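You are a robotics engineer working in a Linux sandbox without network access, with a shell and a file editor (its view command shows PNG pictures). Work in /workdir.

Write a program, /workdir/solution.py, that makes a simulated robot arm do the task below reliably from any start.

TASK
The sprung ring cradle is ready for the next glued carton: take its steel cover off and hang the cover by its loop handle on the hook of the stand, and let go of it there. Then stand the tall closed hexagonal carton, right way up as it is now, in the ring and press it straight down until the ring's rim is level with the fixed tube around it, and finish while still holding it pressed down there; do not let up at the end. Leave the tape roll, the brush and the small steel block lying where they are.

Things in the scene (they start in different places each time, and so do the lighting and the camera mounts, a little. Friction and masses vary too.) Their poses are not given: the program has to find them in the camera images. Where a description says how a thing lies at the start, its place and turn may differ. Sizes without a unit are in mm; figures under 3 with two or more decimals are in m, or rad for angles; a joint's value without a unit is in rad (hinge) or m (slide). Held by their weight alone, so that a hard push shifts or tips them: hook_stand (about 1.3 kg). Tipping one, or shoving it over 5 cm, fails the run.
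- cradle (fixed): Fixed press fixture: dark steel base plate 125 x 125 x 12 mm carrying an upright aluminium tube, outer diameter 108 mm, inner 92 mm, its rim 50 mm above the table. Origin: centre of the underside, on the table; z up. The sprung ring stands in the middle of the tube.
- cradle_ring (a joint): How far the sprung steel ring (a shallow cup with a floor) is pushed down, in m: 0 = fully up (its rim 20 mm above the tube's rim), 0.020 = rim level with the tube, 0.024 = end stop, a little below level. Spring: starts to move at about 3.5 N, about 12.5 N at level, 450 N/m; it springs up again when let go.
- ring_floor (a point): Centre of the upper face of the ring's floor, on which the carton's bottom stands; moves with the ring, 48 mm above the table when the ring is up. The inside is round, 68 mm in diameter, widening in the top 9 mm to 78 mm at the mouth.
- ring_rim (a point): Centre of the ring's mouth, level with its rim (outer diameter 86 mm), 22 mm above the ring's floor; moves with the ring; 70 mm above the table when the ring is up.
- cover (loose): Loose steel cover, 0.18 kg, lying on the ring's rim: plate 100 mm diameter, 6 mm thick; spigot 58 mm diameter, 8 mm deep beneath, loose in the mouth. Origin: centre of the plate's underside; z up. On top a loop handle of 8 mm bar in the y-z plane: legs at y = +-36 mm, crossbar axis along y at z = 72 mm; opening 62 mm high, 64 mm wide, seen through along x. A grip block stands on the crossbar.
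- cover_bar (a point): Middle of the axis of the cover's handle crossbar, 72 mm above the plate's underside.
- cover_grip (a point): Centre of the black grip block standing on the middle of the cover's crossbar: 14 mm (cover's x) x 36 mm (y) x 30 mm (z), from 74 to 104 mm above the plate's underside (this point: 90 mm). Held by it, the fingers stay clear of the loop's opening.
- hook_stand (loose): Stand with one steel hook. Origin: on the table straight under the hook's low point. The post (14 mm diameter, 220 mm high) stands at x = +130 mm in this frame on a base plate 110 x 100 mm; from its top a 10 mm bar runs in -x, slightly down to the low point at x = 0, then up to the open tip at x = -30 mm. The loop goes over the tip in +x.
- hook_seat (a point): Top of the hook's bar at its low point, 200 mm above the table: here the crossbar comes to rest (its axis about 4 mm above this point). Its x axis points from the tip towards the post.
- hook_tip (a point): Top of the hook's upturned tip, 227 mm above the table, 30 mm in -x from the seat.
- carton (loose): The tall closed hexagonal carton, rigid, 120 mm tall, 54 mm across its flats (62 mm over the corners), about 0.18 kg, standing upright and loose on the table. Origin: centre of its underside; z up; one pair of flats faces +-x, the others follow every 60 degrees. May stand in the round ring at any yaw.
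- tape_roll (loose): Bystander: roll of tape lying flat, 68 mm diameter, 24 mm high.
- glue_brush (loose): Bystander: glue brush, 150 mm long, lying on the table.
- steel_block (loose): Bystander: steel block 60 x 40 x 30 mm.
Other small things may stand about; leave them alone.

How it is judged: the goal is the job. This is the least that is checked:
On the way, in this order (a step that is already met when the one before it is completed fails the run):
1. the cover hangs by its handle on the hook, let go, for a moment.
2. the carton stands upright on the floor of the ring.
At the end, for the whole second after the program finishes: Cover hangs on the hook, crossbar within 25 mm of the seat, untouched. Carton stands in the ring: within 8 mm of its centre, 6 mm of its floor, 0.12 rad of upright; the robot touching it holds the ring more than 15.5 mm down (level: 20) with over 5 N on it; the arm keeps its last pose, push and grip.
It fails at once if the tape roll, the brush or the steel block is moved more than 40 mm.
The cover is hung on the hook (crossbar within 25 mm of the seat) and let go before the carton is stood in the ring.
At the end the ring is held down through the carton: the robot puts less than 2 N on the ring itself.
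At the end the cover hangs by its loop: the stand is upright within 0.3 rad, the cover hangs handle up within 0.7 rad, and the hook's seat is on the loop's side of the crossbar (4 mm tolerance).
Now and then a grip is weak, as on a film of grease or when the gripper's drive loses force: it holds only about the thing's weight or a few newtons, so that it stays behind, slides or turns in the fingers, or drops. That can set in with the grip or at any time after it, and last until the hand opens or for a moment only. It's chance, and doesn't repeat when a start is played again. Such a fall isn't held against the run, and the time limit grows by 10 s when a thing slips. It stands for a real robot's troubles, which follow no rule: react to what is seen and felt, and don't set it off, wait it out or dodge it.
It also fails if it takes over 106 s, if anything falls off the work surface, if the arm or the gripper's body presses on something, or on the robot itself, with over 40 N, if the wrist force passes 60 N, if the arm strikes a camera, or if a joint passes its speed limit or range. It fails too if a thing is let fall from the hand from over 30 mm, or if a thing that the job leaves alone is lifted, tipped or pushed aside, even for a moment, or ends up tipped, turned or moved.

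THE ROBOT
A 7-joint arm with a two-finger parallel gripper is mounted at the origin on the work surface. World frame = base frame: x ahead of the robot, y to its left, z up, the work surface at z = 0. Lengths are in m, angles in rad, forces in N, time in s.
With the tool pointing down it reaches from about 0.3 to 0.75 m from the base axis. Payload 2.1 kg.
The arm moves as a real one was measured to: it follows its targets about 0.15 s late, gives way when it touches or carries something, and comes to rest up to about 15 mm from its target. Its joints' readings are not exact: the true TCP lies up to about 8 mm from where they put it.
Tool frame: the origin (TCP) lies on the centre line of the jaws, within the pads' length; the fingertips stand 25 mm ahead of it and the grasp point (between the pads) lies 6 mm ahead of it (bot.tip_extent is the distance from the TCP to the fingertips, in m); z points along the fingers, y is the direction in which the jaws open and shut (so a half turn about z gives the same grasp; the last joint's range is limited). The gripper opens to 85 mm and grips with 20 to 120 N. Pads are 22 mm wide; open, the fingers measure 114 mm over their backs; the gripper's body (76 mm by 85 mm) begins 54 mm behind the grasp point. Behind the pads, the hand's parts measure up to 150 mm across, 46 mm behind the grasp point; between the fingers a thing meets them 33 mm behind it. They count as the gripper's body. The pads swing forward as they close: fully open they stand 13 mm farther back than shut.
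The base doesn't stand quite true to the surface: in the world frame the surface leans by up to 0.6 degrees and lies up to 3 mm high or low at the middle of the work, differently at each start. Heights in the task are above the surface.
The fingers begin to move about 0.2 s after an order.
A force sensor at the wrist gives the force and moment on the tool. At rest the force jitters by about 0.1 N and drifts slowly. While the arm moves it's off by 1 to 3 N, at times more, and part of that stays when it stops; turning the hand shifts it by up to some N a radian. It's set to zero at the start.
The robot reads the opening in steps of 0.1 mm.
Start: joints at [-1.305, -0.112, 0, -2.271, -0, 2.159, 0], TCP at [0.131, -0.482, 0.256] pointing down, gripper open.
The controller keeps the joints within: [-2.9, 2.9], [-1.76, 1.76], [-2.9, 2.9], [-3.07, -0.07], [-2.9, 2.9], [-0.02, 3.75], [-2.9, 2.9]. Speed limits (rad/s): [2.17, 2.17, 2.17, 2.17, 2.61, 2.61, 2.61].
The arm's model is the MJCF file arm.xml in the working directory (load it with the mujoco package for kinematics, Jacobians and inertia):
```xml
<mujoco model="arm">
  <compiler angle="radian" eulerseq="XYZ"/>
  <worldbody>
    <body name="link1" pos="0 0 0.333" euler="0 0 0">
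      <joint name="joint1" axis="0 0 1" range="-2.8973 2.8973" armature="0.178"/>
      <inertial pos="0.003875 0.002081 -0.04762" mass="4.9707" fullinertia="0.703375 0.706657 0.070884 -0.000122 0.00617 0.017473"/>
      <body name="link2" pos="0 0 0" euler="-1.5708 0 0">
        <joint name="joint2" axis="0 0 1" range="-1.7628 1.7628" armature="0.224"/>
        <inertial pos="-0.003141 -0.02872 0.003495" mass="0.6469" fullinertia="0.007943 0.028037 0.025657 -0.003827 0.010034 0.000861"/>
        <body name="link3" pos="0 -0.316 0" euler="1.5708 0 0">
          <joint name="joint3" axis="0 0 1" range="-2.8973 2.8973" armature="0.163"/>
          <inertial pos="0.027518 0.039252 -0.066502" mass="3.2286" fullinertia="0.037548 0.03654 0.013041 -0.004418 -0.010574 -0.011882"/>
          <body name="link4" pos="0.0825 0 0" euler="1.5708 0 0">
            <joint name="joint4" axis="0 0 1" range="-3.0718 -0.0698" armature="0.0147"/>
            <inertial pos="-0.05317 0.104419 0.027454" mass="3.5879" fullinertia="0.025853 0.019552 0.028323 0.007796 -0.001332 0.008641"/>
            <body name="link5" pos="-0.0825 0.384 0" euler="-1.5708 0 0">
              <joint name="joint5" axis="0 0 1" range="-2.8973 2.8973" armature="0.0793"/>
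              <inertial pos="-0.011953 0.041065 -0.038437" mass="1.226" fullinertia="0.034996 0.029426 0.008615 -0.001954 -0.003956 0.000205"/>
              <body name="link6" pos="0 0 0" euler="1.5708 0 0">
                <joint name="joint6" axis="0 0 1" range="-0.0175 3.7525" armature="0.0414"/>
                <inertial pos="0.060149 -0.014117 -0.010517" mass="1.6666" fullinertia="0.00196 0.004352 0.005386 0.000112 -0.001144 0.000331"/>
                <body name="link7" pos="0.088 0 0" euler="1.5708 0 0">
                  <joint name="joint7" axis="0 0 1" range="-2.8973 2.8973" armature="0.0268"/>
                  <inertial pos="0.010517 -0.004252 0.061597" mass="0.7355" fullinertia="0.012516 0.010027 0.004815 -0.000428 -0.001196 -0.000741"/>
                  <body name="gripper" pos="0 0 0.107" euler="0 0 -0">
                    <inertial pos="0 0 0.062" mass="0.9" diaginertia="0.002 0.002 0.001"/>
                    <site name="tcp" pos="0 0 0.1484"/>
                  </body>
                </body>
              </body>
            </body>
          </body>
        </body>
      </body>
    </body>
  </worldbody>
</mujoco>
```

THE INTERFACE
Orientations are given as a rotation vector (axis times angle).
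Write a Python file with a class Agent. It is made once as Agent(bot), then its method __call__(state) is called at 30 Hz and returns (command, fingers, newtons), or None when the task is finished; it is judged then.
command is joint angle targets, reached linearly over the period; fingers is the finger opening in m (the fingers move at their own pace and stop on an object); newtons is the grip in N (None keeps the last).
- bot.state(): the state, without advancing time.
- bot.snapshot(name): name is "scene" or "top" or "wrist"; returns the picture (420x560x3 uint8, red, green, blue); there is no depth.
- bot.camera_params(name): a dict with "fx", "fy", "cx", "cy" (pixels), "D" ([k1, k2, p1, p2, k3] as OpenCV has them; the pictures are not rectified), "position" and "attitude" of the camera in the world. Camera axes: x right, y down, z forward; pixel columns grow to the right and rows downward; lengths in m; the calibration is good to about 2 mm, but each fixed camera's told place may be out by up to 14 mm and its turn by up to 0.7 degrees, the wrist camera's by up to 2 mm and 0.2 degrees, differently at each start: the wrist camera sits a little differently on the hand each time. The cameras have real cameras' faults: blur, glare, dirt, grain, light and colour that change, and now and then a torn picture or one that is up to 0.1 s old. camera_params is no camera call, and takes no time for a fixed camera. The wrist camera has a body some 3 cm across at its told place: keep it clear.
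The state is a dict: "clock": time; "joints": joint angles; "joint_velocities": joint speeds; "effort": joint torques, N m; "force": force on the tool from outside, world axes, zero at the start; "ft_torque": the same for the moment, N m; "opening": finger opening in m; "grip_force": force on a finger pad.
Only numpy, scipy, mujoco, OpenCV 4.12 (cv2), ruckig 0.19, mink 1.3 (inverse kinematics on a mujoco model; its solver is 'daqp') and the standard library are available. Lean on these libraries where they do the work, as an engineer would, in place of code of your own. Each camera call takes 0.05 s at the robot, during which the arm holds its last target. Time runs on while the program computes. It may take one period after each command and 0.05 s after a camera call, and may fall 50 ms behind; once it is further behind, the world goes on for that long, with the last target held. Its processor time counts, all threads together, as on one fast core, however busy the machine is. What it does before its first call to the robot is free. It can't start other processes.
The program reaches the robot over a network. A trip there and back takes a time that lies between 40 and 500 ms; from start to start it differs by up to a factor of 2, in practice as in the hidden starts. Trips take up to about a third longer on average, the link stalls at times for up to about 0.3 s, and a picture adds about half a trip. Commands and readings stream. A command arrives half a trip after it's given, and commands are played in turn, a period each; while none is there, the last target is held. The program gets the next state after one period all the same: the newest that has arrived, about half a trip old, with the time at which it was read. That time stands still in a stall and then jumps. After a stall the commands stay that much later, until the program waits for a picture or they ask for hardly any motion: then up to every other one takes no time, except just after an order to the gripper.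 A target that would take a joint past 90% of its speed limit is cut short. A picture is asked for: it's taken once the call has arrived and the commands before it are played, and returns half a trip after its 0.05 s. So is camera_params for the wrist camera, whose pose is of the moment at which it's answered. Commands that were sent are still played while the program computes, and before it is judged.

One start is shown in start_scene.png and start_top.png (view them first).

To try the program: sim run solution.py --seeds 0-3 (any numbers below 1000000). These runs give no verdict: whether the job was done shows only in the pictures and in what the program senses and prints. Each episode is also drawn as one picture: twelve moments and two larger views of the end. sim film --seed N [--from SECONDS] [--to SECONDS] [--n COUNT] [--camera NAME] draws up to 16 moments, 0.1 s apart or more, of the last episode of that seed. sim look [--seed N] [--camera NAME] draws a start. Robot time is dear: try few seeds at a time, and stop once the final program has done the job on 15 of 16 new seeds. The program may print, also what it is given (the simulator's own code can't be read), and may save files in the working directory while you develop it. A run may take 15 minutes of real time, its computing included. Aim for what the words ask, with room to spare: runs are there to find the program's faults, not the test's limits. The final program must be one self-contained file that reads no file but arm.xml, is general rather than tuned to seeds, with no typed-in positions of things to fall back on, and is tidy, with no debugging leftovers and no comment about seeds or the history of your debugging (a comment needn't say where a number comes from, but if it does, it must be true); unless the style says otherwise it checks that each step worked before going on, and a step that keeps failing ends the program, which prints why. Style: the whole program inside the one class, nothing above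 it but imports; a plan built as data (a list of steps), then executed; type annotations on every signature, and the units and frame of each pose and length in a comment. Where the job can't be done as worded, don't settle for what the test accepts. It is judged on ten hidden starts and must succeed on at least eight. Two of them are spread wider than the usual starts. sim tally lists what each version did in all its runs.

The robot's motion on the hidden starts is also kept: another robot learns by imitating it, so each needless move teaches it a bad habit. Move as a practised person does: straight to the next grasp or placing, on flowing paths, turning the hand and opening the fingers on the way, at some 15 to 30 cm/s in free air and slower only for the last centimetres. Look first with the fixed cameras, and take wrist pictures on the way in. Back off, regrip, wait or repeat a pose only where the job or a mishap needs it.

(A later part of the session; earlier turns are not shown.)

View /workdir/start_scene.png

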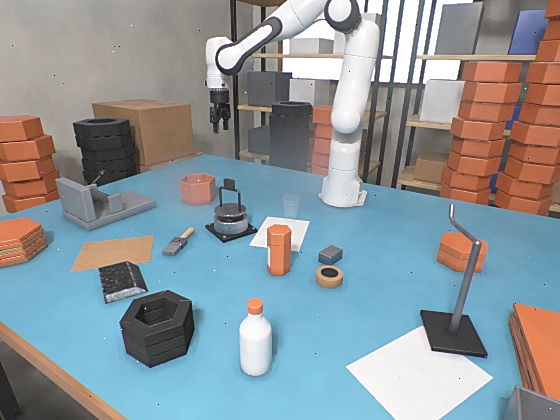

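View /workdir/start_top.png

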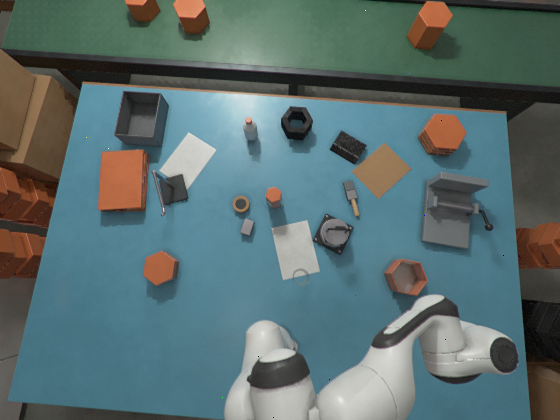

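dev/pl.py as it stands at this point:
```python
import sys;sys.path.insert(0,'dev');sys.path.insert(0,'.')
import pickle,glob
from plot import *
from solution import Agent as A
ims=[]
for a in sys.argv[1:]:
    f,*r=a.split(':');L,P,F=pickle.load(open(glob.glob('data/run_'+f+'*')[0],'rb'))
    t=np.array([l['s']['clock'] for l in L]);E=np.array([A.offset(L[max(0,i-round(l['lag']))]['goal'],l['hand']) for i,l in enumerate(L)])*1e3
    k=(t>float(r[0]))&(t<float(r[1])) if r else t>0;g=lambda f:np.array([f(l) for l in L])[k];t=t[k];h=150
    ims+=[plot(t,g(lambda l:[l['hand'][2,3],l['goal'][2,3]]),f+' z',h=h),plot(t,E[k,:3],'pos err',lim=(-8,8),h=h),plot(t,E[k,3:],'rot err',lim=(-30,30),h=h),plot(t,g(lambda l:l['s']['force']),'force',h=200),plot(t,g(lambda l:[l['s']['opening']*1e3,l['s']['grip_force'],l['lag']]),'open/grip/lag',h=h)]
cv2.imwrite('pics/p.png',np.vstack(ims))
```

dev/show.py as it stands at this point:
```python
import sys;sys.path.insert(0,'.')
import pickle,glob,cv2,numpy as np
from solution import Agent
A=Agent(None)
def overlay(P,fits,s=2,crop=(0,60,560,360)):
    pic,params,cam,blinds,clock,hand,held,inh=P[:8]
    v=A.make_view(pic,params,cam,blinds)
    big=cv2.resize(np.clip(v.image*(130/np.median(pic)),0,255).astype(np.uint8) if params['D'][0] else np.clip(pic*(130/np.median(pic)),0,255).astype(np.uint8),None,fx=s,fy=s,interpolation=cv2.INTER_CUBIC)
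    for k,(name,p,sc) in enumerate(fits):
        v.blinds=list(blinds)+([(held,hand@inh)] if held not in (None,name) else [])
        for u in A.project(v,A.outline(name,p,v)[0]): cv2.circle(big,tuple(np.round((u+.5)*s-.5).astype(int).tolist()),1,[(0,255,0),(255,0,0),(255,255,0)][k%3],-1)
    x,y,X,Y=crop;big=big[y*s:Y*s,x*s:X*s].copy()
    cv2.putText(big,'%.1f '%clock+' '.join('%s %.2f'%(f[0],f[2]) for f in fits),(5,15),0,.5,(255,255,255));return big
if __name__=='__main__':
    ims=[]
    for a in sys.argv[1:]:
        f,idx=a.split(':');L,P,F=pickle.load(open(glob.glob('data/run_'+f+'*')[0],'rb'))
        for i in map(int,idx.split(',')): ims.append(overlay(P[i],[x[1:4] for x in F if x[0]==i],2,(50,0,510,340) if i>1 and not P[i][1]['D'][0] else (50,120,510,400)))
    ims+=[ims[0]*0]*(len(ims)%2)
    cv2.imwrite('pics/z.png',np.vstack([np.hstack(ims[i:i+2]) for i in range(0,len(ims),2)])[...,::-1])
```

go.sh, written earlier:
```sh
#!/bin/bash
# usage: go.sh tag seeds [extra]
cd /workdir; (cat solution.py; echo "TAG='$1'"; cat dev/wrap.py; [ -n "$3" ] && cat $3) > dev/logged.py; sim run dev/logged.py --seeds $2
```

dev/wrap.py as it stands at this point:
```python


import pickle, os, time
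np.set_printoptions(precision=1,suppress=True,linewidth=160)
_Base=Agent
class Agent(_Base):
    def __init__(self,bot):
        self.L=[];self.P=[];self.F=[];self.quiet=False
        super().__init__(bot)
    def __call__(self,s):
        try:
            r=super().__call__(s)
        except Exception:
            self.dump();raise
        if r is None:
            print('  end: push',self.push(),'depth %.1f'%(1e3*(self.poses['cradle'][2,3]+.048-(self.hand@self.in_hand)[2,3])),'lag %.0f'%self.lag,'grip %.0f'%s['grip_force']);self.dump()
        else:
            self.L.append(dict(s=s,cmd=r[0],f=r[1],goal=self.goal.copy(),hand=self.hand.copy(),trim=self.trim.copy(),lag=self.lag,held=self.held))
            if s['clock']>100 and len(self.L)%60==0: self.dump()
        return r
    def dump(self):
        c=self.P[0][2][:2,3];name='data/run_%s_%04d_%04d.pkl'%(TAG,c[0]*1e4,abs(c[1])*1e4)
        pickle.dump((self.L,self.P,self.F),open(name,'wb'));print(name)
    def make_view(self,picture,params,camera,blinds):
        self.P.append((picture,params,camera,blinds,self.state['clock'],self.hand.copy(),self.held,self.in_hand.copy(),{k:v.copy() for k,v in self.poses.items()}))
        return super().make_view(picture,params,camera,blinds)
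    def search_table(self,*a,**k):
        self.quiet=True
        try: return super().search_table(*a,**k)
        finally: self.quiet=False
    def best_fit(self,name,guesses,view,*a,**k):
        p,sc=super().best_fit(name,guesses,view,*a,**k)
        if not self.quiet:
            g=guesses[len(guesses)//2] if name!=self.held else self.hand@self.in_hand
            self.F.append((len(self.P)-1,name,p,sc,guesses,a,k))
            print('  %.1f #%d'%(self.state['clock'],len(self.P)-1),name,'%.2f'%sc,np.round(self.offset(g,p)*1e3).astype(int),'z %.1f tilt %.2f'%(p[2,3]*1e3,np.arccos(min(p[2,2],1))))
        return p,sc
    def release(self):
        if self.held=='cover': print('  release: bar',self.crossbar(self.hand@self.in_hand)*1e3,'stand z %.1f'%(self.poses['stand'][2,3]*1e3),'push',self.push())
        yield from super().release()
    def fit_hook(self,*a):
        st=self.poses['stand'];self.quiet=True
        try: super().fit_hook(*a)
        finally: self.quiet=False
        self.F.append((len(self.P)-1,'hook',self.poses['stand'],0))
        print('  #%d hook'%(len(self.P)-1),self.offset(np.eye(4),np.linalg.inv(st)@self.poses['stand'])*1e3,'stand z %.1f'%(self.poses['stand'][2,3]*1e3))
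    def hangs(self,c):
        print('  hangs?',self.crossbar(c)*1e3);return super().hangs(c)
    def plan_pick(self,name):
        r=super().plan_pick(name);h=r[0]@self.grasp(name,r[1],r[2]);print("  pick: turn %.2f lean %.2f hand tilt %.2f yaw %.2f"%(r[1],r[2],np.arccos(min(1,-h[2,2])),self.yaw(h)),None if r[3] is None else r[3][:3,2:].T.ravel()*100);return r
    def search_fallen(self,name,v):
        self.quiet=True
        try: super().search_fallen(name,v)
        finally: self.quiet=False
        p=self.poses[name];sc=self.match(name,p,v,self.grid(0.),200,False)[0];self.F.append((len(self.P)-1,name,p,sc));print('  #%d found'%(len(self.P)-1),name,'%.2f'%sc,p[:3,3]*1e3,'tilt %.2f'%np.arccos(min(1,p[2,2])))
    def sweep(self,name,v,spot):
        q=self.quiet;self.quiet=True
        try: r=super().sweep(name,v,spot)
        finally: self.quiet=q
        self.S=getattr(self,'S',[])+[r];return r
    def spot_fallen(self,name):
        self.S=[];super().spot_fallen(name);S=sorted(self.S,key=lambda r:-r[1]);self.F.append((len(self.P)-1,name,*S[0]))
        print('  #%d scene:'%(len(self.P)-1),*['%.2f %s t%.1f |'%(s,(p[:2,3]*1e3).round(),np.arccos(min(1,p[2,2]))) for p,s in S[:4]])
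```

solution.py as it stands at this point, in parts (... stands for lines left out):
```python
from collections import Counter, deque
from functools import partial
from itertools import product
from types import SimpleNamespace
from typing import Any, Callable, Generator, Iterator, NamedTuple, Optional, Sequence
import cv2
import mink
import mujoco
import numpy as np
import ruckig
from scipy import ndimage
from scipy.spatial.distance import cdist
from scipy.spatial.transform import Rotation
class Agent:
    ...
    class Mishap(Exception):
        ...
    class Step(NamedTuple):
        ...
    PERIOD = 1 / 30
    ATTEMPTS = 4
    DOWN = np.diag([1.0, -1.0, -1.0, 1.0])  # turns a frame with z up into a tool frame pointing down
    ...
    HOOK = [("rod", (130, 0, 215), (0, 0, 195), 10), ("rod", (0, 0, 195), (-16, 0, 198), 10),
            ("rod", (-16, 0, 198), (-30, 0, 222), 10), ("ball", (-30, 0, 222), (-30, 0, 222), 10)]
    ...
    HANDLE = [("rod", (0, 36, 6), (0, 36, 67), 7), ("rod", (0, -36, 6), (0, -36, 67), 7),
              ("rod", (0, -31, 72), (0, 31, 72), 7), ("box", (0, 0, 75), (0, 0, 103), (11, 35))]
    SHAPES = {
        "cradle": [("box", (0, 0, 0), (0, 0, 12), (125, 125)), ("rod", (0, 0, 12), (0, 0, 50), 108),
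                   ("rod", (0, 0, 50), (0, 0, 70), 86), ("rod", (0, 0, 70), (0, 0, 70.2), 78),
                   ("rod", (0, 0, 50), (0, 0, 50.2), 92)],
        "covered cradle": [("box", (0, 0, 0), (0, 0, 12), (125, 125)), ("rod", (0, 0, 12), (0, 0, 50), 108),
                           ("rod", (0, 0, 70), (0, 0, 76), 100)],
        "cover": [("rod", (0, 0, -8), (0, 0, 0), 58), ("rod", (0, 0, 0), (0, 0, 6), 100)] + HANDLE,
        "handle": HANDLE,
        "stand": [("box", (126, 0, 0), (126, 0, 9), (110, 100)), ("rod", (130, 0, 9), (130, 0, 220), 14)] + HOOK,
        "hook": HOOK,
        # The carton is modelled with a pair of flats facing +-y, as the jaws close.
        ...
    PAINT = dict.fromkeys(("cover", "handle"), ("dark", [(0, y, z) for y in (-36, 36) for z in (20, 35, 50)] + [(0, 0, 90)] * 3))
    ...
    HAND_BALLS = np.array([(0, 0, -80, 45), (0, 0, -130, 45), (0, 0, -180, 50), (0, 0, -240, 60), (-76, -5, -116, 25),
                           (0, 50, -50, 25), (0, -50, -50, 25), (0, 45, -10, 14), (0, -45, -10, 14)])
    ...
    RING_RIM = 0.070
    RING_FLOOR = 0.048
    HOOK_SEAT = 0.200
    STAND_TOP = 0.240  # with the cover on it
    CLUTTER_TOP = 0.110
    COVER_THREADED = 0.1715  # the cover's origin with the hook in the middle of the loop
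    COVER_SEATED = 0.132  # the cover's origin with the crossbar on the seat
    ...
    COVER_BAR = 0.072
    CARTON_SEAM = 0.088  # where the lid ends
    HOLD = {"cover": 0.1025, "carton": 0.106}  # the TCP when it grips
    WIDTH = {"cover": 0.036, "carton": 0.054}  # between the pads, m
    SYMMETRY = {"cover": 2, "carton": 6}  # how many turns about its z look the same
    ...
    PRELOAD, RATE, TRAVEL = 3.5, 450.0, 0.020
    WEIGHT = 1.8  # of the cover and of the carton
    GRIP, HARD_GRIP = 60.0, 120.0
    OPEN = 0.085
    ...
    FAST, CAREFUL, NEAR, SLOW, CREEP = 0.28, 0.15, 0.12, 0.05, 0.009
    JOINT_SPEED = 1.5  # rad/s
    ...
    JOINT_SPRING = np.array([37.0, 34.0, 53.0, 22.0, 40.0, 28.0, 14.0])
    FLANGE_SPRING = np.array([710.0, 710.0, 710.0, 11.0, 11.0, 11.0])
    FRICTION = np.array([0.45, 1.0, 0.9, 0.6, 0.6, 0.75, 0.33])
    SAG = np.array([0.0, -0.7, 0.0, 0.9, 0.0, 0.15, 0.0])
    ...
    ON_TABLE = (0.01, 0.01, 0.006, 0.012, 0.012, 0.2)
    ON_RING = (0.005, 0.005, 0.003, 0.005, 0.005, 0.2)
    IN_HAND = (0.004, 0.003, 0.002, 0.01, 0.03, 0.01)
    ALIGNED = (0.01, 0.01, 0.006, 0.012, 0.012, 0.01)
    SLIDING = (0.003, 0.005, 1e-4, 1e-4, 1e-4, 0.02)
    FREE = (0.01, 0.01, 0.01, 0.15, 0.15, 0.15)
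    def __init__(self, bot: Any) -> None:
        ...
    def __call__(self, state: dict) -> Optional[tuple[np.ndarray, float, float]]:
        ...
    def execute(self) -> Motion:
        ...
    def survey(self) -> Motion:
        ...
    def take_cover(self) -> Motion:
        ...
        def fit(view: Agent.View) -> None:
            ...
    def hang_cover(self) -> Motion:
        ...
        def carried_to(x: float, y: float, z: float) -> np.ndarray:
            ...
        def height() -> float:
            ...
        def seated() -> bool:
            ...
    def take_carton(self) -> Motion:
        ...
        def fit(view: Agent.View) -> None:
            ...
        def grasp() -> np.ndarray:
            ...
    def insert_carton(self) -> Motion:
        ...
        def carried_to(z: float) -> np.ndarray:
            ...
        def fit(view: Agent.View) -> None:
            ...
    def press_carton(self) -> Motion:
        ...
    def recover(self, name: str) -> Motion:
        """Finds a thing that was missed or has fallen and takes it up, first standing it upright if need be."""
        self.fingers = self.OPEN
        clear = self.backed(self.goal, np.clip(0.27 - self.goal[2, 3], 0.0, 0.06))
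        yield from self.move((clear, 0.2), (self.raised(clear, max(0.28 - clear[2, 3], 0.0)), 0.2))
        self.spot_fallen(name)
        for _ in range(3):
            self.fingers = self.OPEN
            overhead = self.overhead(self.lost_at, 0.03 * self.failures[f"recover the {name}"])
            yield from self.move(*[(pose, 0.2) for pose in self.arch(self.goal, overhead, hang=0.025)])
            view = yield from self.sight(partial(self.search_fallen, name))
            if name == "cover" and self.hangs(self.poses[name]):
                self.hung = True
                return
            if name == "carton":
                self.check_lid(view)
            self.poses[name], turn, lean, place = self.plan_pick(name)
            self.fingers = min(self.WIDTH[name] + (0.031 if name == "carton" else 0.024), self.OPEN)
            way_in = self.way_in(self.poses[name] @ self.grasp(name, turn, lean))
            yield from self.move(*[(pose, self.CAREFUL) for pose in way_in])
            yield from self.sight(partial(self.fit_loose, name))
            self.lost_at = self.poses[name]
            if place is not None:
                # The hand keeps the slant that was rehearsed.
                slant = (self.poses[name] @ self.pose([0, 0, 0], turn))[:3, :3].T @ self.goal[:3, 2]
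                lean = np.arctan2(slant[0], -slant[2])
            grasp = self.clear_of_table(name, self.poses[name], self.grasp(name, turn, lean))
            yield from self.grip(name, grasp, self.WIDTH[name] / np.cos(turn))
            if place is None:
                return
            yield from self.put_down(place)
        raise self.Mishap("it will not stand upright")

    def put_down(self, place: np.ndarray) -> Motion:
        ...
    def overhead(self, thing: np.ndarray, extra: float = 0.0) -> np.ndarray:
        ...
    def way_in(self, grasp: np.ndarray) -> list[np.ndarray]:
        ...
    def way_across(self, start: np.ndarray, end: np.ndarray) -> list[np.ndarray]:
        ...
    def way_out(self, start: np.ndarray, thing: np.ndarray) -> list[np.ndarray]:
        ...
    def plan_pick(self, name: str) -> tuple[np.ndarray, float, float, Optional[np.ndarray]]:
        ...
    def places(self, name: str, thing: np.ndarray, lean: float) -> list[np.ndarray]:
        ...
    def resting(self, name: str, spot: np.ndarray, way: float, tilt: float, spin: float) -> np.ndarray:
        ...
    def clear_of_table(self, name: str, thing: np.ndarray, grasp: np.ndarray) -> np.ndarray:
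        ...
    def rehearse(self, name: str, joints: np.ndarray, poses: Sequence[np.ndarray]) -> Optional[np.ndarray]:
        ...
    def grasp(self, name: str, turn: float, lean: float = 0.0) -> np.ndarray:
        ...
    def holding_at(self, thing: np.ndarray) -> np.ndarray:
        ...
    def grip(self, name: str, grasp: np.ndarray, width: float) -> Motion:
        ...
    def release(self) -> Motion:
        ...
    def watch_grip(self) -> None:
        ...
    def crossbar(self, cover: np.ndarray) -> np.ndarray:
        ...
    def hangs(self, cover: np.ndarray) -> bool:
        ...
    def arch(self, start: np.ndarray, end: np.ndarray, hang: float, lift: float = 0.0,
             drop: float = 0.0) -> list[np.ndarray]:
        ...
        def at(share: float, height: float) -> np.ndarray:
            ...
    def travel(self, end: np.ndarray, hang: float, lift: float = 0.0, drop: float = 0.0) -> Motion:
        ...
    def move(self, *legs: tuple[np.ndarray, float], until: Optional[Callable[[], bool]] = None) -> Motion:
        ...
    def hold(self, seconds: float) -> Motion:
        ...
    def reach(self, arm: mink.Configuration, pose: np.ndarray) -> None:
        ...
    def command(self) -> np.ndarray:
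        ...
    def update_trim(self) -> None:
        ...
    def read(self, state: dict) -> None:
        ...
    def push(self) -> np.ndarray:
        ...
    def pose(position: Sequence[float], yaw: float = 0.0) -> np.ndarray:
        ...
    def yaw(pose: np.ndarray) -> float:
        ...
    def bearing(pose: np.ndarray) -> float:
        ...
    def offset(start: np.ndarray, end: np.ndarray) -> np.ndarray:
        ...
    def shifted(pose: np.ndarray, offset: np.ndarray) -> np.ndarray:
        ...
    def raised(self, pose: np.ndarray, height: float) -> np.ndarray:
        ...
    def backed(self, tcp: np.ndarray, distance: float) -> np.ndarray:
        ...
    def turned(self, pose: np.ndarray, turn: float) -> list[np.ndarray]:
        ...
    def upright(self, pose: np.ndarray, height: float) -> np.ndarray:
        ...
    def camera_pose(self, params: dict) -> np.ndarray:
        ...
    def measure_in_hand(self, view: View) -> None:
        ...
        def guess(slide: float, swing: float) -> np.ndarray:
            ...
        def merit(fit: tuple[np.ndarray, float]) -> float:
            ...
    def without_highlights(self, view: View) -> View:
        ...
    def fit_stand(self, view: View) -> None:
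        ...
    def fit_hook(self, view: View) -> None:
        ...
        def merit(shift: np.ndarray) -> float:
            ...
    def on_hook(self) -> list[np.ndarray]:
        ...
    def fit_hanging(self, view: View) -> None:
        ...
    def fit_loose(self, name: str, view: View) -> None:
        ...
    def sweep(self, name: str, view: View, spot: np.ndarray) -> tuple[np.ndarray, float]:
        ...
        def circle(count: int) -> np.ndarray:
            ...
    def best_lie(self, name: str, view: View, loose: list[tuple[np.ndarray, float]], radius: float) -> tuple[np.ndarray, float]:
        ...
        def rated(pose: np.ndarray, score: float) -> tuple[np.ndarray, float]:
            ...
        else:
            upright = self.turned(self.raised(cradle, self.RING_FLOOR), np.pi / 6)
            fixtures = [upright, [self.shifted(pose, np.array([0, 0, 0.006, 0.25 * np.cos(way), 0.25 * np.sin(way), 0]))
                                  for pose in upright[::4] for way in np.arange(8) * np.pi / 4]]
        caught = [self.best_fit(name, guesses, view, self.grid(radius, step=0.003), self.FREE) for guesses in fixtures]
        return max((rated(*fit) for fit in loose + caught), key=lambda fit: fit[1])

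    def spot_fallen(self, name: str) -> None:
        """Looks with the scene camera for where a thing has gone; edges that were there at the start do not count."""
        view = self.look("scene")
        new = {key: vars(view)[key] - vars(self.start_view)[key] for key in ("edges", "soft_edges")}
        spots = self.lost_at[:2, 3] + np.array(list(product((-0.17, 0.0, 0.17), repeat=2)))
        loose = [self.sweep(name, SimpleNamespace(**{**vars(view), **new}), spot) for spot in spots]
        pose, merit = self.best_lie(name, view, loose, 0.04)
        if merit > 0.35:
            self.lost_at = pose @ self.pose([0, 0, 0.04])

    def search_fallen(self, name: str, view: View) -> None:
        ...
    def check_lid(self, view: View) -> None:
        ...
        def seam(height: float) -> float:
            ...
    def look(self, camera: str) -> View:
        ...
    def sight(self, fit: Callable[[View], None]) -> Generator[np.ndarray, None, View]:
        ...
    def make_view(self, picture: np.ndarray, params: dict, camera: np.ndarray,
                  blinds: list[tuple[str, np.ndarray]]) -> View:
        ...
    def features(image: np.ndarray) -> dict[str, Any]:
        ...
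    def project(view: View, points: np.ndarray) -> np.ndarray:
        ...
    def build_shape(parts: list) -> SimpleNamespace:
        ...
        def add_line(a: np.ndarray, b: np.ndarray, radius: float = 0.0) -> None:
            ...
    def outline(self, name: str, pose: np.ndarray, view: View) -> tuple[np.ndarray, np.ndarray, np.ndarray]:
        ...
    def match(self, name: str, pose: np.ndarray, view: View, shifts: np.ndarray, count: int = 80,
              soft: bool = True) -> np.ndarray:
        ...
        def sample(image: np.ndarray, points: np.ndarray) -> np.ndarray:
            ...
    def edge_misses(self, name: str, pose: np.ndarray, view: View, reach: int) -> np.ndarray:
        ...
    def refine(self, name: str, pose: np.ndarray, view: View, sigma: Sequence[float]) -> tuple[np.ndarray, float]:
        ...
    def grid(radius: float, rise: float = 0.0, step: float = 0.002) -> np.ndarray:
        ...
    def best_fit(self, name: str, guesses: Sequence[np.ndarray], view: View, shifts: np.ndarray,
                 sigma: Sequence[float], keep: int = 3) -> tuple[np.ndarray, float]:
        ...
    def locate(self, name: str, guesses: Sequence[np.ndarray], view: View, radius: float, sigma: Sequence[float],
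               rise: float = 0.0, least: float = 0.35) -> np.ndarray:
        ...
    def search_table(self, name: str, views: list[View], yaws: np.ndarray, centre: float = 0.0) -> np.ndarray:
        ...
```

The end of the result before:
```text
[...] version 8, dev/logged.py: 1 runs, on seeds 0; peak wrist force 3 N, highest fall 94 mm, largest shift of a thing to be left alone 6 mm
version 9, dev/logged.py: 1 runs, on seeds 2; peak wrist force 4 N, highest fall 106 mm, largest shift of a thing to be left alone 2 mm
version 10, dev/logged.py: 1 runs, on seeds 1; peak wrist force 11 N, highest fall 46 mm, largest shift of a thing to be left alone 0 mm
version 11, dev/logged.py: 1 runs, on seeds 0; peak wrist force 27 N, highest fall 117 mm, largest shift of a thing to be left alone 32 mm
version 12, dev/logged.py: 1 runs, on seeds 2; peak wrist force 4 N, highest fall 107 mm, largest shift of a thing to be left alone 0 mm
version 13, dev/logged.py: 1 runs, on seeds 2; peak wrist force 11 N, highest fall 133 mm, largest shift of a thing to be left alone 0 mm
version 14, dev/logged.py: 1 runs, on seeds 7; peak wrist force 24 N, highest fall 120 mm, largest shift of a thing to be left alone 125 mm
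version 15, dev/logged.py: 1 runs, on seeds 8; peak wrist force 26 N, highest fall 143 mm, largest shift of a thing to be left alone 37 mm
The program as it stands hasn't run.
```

```bash
cd /workdir && sim film --seed 8 --camera top --n 16; sim film --seed 0 --camera top --n 16
```

```text
picture: /workdir/pics/part_3_8.png
picture: /workdir/pics/part_4_0.png
```

View /workdir/pics/part_3_8.png

View /workdir/pics/part_4_0.png

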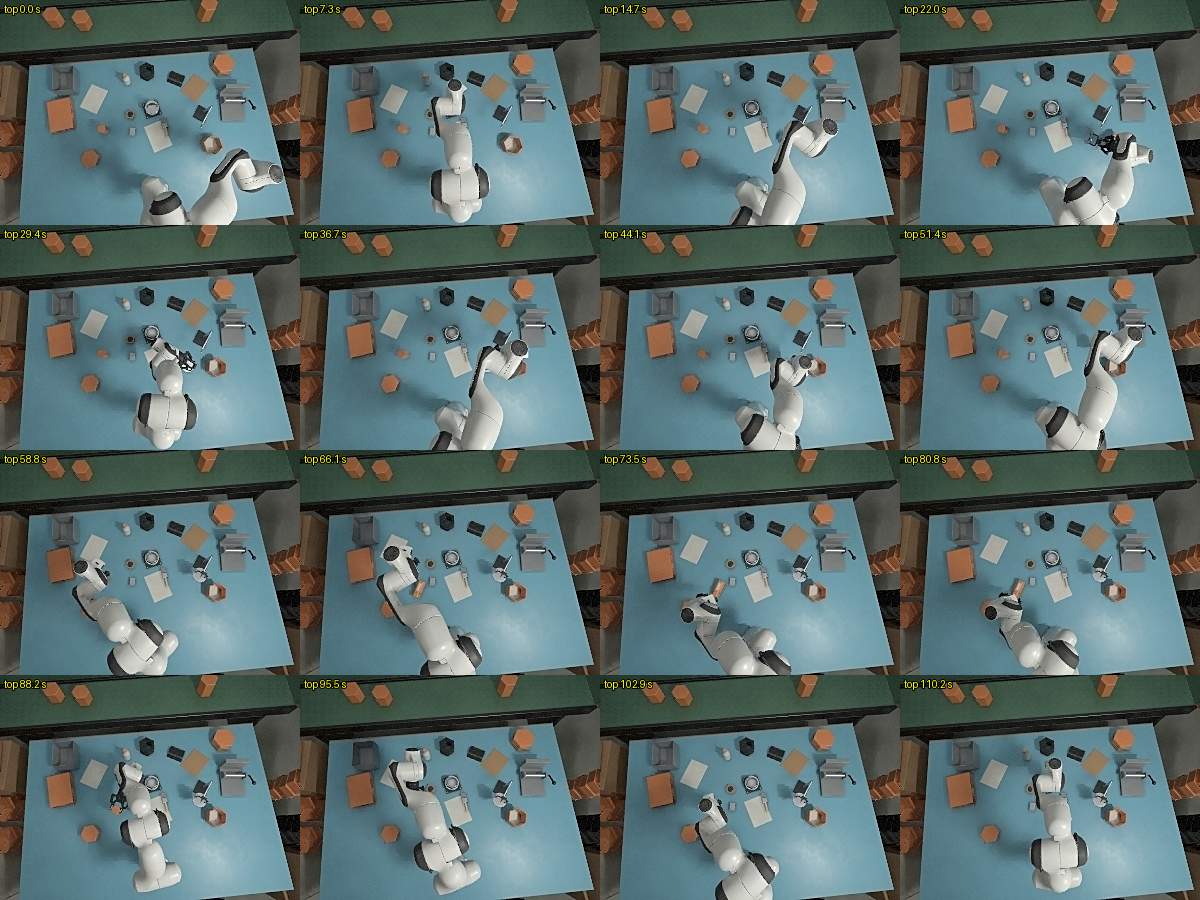

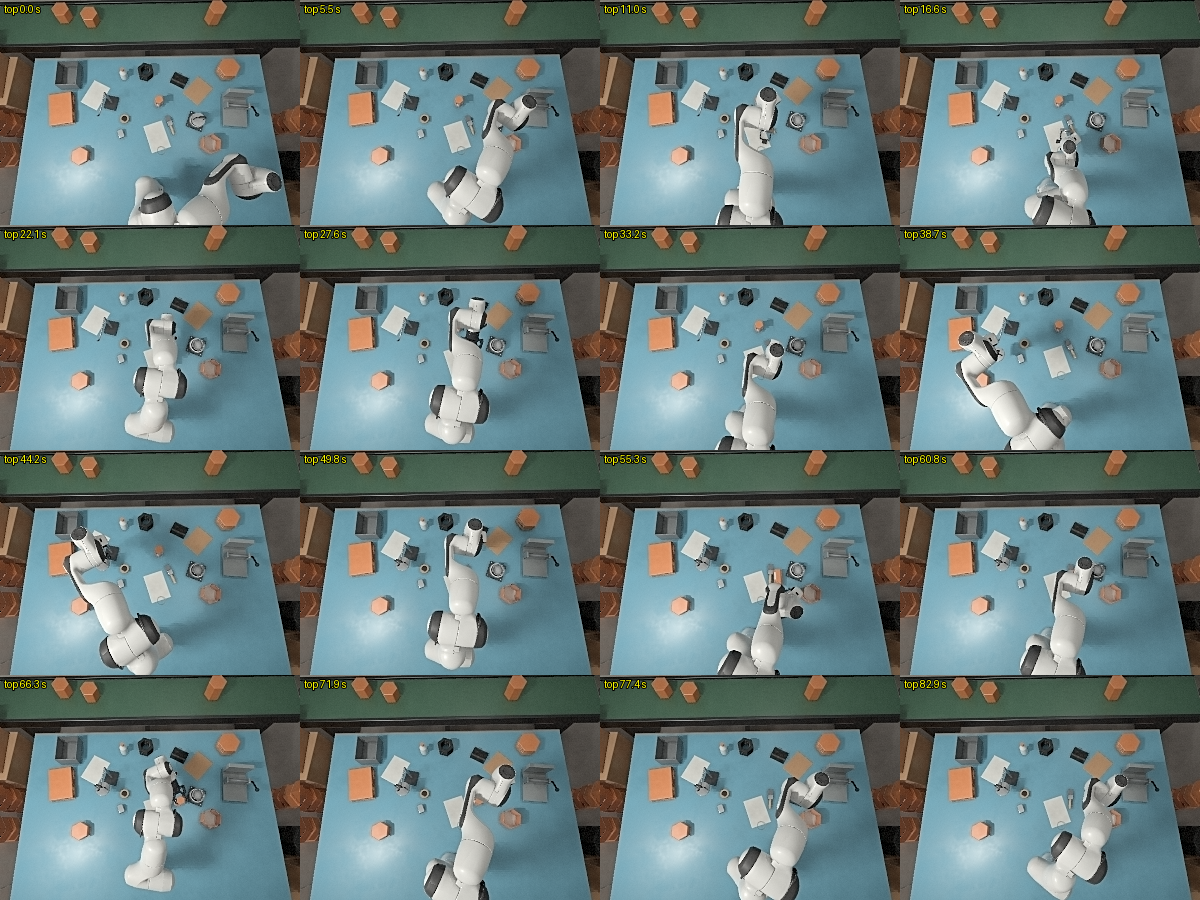

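```bash
cd /workdir && dev/go.sh e 10-13
```

```text
seed 10: ran (30.88 s, 2.45 s of it while the program computed)
  peaks (forces smoothed over 0.04 s; joint_speed as a share of its limit): {'wrist_N': 11.6, 'joint_speed': 0.3}
  printed:
      0.0 #1 cover 0.64 [   7    9    0    0    0 -310] z 69.7 tilt 0.00
      6.5 #2 covered cradle 0.70 [  6 -16  -3  -4   2  17] z -3.0 tilt 0.00
      6.5 #2 handle 0.71 [  1   1   3  -1   2 -24] z 69.5 tilt 0.00
      11.5 #3 cover 0.65 [-3 -3  0 -5 -8  2] z 169.6 tilt 0.01
      11.5 #3 cover 0.65 [-3 -3  0 -5 -8  2] z 169.6 tilt 0.01
      11.5 #3 stand 0.65 [  3   8  -1 -11  -2   2] z -4.1 tilt 0.01
      #4 hook [ 0.  -5.1  0.   0.   0.   9.4] stand z -3.6
      release: bar [ 3.2 -1.  -0. ] stand z 2.8 push [-1.  -1.   4.1]
      18.0 #5 cover 0.59 [  5   0   2  25 -19  33] z 136.7 tilt 0.03
      hangs? [ 3.1 -2.6  1.9]
      20.7 #6 carton 0.82 [ 2  5  6 -3 -9 46] z 2.7 tilt 0.01
      25.8 #7 carton 0.76 [-1 -2  1  2  7  3] z 99.7 tilt 0.01
      25.8 #7 carton 0.76 [-1 -2  1  2  7  3] z 99.7 tilt 0.01
      25.8 #7 cradle 0.86 [  0   0   6 -16   5   1] z 0.9 tilt 0.02
    Done: the cover hangs on the hook and the carton holds the ring down.
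      end: push [ 0.4 -0.1 13.2] depth 20.1 lag 16 grip 66
    data/run_e_2882_0138.pkl
seed 11: ran (31.72 s, 2.33 s of it while the program computed)
  peaks (forces smoothed over 0.04 s; joint_speed as a share of its limit): {'wrist_N': 10.73, 'joint_speed': 0.37}
  printed:
      0.0 #1 cover 0.70 [   7   -4   -1    0    0 -100] z 69.1 tilt 0.00
      6.0 #2 covered cradle 0.71 [16 -2  1 -2 -6  3] z 0.7 tilt 0.01
      6.0 #2 handle 0.65 [-1  2 -3 -2  0  3] z 67.5 tilt 0.00
      10.4 #3 cover 0.74 [-1 -1  0 -4 -8  3] z 172.6 tilt 0.01
      10.4 #3 cover 0.76 [-1 -1 -2 -1  4  3] z 170.6 tilt 0.00
      10.4 #3 stand 0.65 [ -5  -5   3 -11  -5  -6] z 3.8 tilt 0.01
      #4 hook [-0.  -0.2  0.   0.   0.  10.2] stand z 2.2
      release: bar [ 3.8  0.4 -0. ] stand z 0.1 push [-0.1  0.2  1.8]
      17.7 #5 cover 0.61 [  2  -2   1 -24 -15  -6] z 132.9 tilt 0.03
      hangs? [ 1.5 -0.5  0.8]
      21.8 #6 carton 0.75 [  1   8  -4   1 -16  10] z -3.1 tilt 0.02
      27.0 #7 carton 0.60 [  0   0  -1   3 -15   0] z 100.5 tilt 0.01
      27.0 #7 carton 0.60 [  0   0  -1   3 -15   0] z 100.5 tilt 0.01
      27.0 #7 cradle 0.84 [  0   1  -1  -7 -10   2] z -1.9 tilt 0.01
    Done: the cover hangs on the hook and the carton holds the ring down.
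      end: push [-1.3  0.5 12.8] depth 21.0 lag 15 grip 66
    data/run_e_2396_0014.pkl
seed 12: ran (31.72 s, 2.56 s of it while the program computed)
  peaks (forces smoothed over 0.04 s; joint_speed as a share of its limit): {'wrist_N': 11.38, 'joint_speed': 0.34}
  printed:
      0.0 #1 cover 0.67 [  6   4   0   0   0 -22] z 69.6 tilt 0.00
      6.7 #2 covered cradle 0.75 [  2 -15   7 -13  -2   5] z 7.3 tilt 0.01
      6.7 #2 handle 0.72 [-1  1 -2 -2  2 14] z 74.9 tilt 0.00
      11.8 #3 cover 0.73 [ -1  -2   2 -20 -27   2] z 181.5 tilt 0.03
      11.8 #3 cover 0.73 [ -1  -2   2 -20 -27   2] z 181.5 tilt 0.03
      11.8 #3 stand 0.69 [-6  4 -3 -5 -9  4] z 4.0 tilt 0.01
      #4 hook [0.  0.9 0.  0.  0.  4.4] stand z 5.6
      release: bar [ 3.5 -0.  -0. ] stand z 8.0 push [-0.2 -0.1  1.6]
      18.7 #5 cover 0.62 [  5  -3  -3  -4  -2 -12] z 137.2 tilt 0.00
      hangs? [ 5.1 -0.7 -2.8]
      21.7 #6 carton 0.80 [-2  2 -2 -4 -3 37] z 5.4 tilt 0.01
      26.6 #7 carton 0.59 [ 2 -2  0 -9 13  1] z 108.1 tilt 0.02
      26.6 #7 carton 0.71 [ 2 -1 -4 -8 -1  4] z 103.4 tilt 0.01
      26.6 #7 cradle 0.79 [  0  -1   0 -10   1   4] z 5.7 tilt 0.01
    Done: the cover hangs on the hook and the carton holds the ring down.
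      end: push [-1.   1.3 12.8] depth 24.8 lag 16 grip 67
    data/run_e_2490_0192.pkl
seed 13: ran (42.8 s, 4.01 s of it while the program computed)
  peaks (forces smoothed over 0.04 s; joint_speed as a share of its limit): {'wrist_N': 10.89, 'joint_speed': 0.47}
  printed:
      0.0 #1 cover 0.68 [ -5   3   0   0   0 446] z 69.8 tilt 0.00
      6.0 #2 covered cradle 0.66 [ -2 -15   2  -6  11   4] z 1.6 tilt 0.01
      6.0 #2 handle 0.72 [ 1  1  0 -3  2  9] z 71.5 tilt 0.00
    9.0 s: could not hang the cover: the cover slipped out of the fingers
      9.3 #3 cover 0.67 [ 0 18  0 -9  8 -9] z 71.3 tilt 0.01
      9.3 #3 cover 0.13 [  33  -38   -5 -330  220   16] z 128.6 tilt 0.40
      #3 scene: 0.10 [ 398. -498.] t0.4 | 0.08 [ 451. -442.] t0.4 | 0.07 [ 561. -662.] t0.4 | 0.07 [ 570. -461.] t1.9 |
      #4 found cover 0.79 [ 525.4 -399.2   83.5] tilt 0.01
      hangs? [ 519.8 -719.   -50.1]
      pick: turn 0.00 lean 0.00 hand tilt 0.01 yaw -0.18 None
      15.3 #5 cover 0.70 [-3  1 -4 18 30 14] z 79.8 tilt 0.05
      21.9 #6 cover 0.64 [ 4 -4  0 12 22 -1] z 173.0 tilt 0.03
      21.9 #6 cover 0.78 [  5  -4  -4 -37 -53   2] z 168.8 tilt 0.06
      21.9 #6 stand 0.66 [  4   5   8   4 -11   7] z 10.0 tilt 0.01
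      #7 hook [0.  1.4 0.  0.  0.  7.5] stand z 5.8
      release: bar [ 5.2  0.1 -0. ] stand z 8.1 push [-0.1 -0.   1.6]
      28.9 #8 cover 0.74 [  7  -3  -3  -4   4 -11] z 137.5 tilt 0.01
      hangs? [ 7.4  1.1 -2.6]
      32.1 #9 carton 0.86 [ 2  3  1 -5 -3 40] z 3.0 tilt 0.01
      38.0 #10 carton 0.77 [  0   1   0  -1 -10   0] z 102.5 tilt 0.01
      38.0 #10 carton 0.78 [ 1  1 -3  2 -5  0] z 99.0 tilt 0.00
      38.0 #10 cradle 0.87 [ -1   0   1 -12   9  -1] z 1.1 tilt 0.01
    Done: the cover hangs on the hook and the carton holds the ring down.
      end: push [ 0.5  1.9 12.7] depth 22.3 lag 17 grip 65
    data/run_e_2837_0019.pkl
seed 10 drawn, picture: /workdir/pics/film_36_10.png
seed 11 drawn, picture: /workdir/pics/film_36_11.png
seed 12 drawn, picture: /workdir/pics/film_36_12.png
seed 13 drawn, picture: /workdir/pics/film_36_13.png
4 run
```

View /workdir/pics/film_36_12.png

View /workdir/pics/film_36_13.png

```bash
cd /workdir && python dev/pl.py e_2837:4:20; sim tally | tail -2
```

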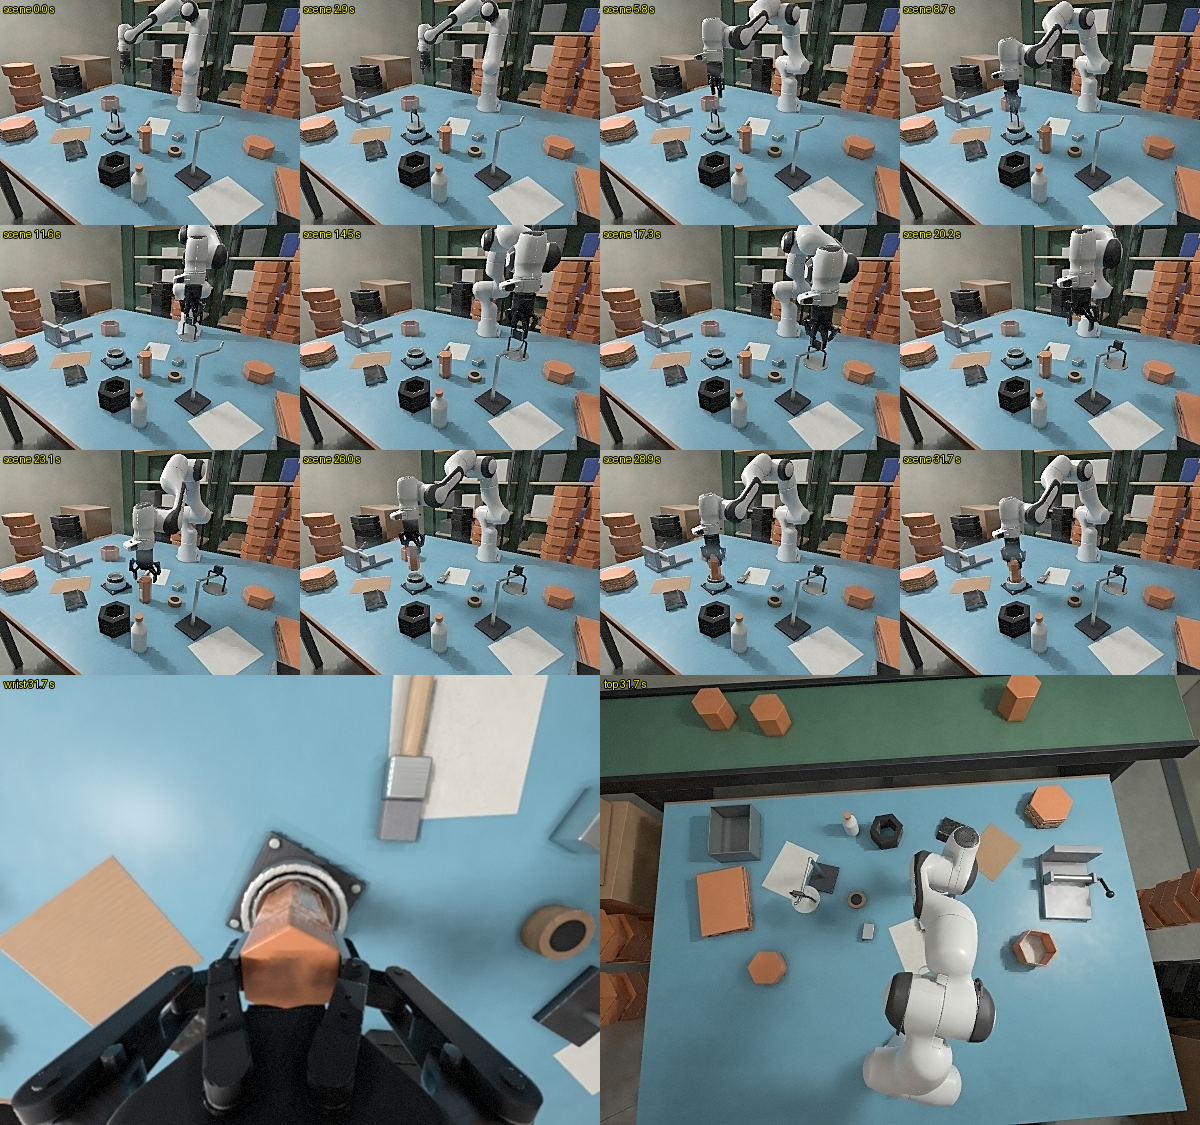

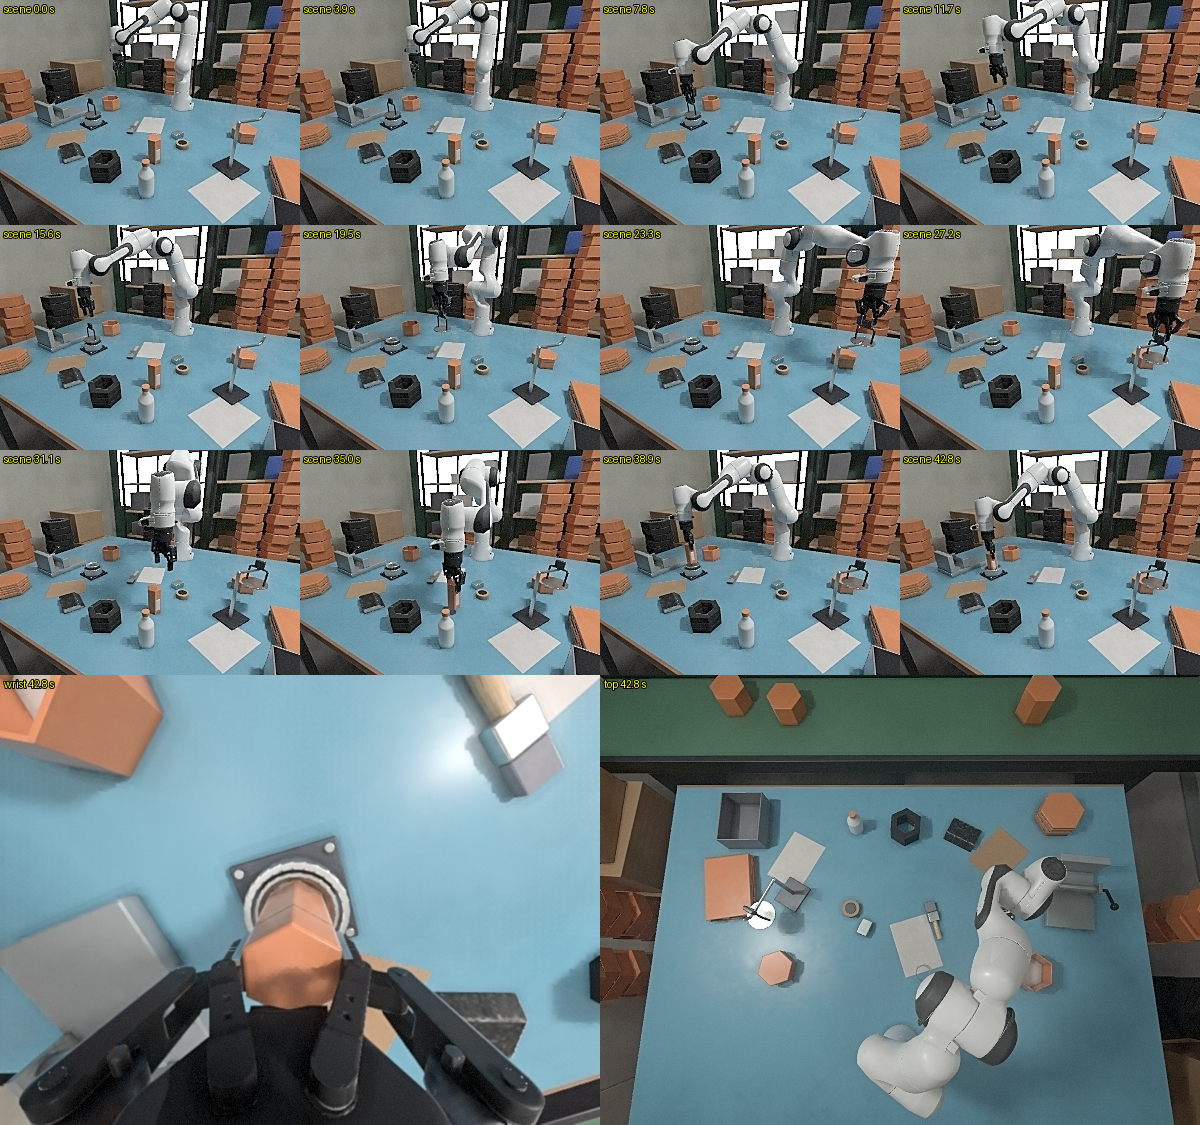

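```text
version 16, dev/logged.py: 4 runs, on seeds 10-13; peak wrist force 12 N, highest fall 0 mm, largest shift of a thing to be left alone 0 mm
The program as it stands hasn't run.
```

```bash
cd /workdir && python - <<'E'
exec(open('dev/ed.py').read())
rep('''        self.spot_fallen(name)
        for _ in range(3):''','''        view = self.look("scene")
        if self.failures[f"take the {name}"] < 2 and self.stayed_behind(name, view):
            self.poses[name] = self.homes[name]
            return
        self.spot_fallen(name, view)
        for _ in range(3):''')
rep('''    def spot_fallen(self, name: str) -> None:
        """Looks with the scene camera for where a thing has gone; edges that were there at the start do not count."""
        view = self.look("scene")
''','''    def stayed_behind(self, name: str, view: View) -> bool:
        """Whether the scene camera shows a thing just as it stood at the start."""
        shape = "handle" if name == "cover" else name
        pose, then = self.best_fit(shape, [self.homes[name]], self.start_view, self.grid(0.04), self.ALIGNED)
        _, now = self.best_fit(shape, [pose], view, self.grid(0.006), self.ON_RING)
        return now > max(0.7 * then, 0.35)

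    def spot_fallen(self, name: str, view: View) -> None:
        """Finds in a scene picture where a thing has gone; edges that were there at the start do not count."""
''')
rep('''        """Finds a thing that was missed or has fallen and takes it up, first standing it upright if need be."""''',
'''        """Finds a thing that was missed or lost. If it has fallen, takes it up, first standing it upright if need be."""''')
save()
s=open('dev/wrap.py').read()
s=s.replace("def spot_fallen(self,name):","def spot_fallen(self,name,v):").replace("super().spot_fallen(name)","super().spot_fallen(name,v)")
open('dev/wrap.py','w').write(s)
E
cat > dev/t22.py <<'E'
import sys,time;sys.path.insert(0,'dev');sys.path.insert(0,'.')
from show import *
for f in sorted(glob.glob('data/run_[e-z]*')):
    L,P,F=pickle.load(open(f,'rb'))
    A.start_view=A.make_view(*P[1][:4])
    homes={'cover':P[3][8]['cover'],'carton':P[3][8]['carton']}
    for i in range(1,len(P)):
        if P[i][3] or np.abs(P[i][2]-P[1][2]).max()>1e-6: continue
        v=A.make_view(*P[i][:4]);out=f[9:16]+' #%2d t=%.0f'%(i,P[i][4])
        for n in homes:
            sh='handle' if n=='cover' else n
            p,a=A.best_fit(sh,[homes[n]],A.start_view,A.grid(.04),A.ALIGNED);_,b=A.best_fit(sh,[p],v,A.grid(.006),A.ON_RING)
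            out+=' | %s %.2f %.2f'%(n,a,b)
        print(out)
E
python dev/t22.py
```

```text
e_2396_ # 1 t=0 | cover 0.77 0.78 | carton 0.68 0.68
e_2490_ # 1 t=0 | cover 0.70 0.70 | carton 0.74 0.74
e_2837_ # 1 t=0 | cover 0.74 0.74 | carton 0.82 0.82
e_2837_ # 3 t=9 | cover 0.74 0.73 | carton 0.82 0.82
e_2882_ # 1 t=0 | cover 0.59 0.57 | carton 0.77 0.76
iA_2655 # 1 t=0 | cover 0.20 0.21 | carton 0.73 0.72
iA_2783 # 1 t=0 | cover 0.76 0.75 | carton 0.73 0.73
iA_2783 # 3 t=10 | cover 0.76 -0.07 | carton 0.73 0.74
iA_2783 #13 t=63 | cover 0.76 -0.25 | carton 0.73 -0.23
iA_2783 #16 t=74 | cover 0.76 -0.24 | carton 0.73 -0.19
iB_2541 # 1 t=0 | cover 0.79 0.81 | carton 0.62 0.61
iB_2541 # 4 t=13 | cover 0.79 -0.13 | carton 0.62 0.63
iB_2541 #13 t=51 | cover 0.79 -0.18 | carton 0.62 0.67
iB_2541 #16 t=57 | cover 0.79 -0.22 | carton 0.62 0.63
iB_2541 #19 t=61 | cover 0.79 -0.22 | carton 0.62 0.63
iB_2541 #22 t=64 | cover 0.79 -0.21 | carton 0.62 0.63
iC_2485 # 1 t=0 | cover 0.84 0.83 | carton 0.76 0.77
iD_2267 # 1 t=0 | cover 0.76 0.77 | carton 0.77 0.78
iD_2267 # 3 t=9 | cover 0.76 -0.27 | carton 0.77 0.77
```

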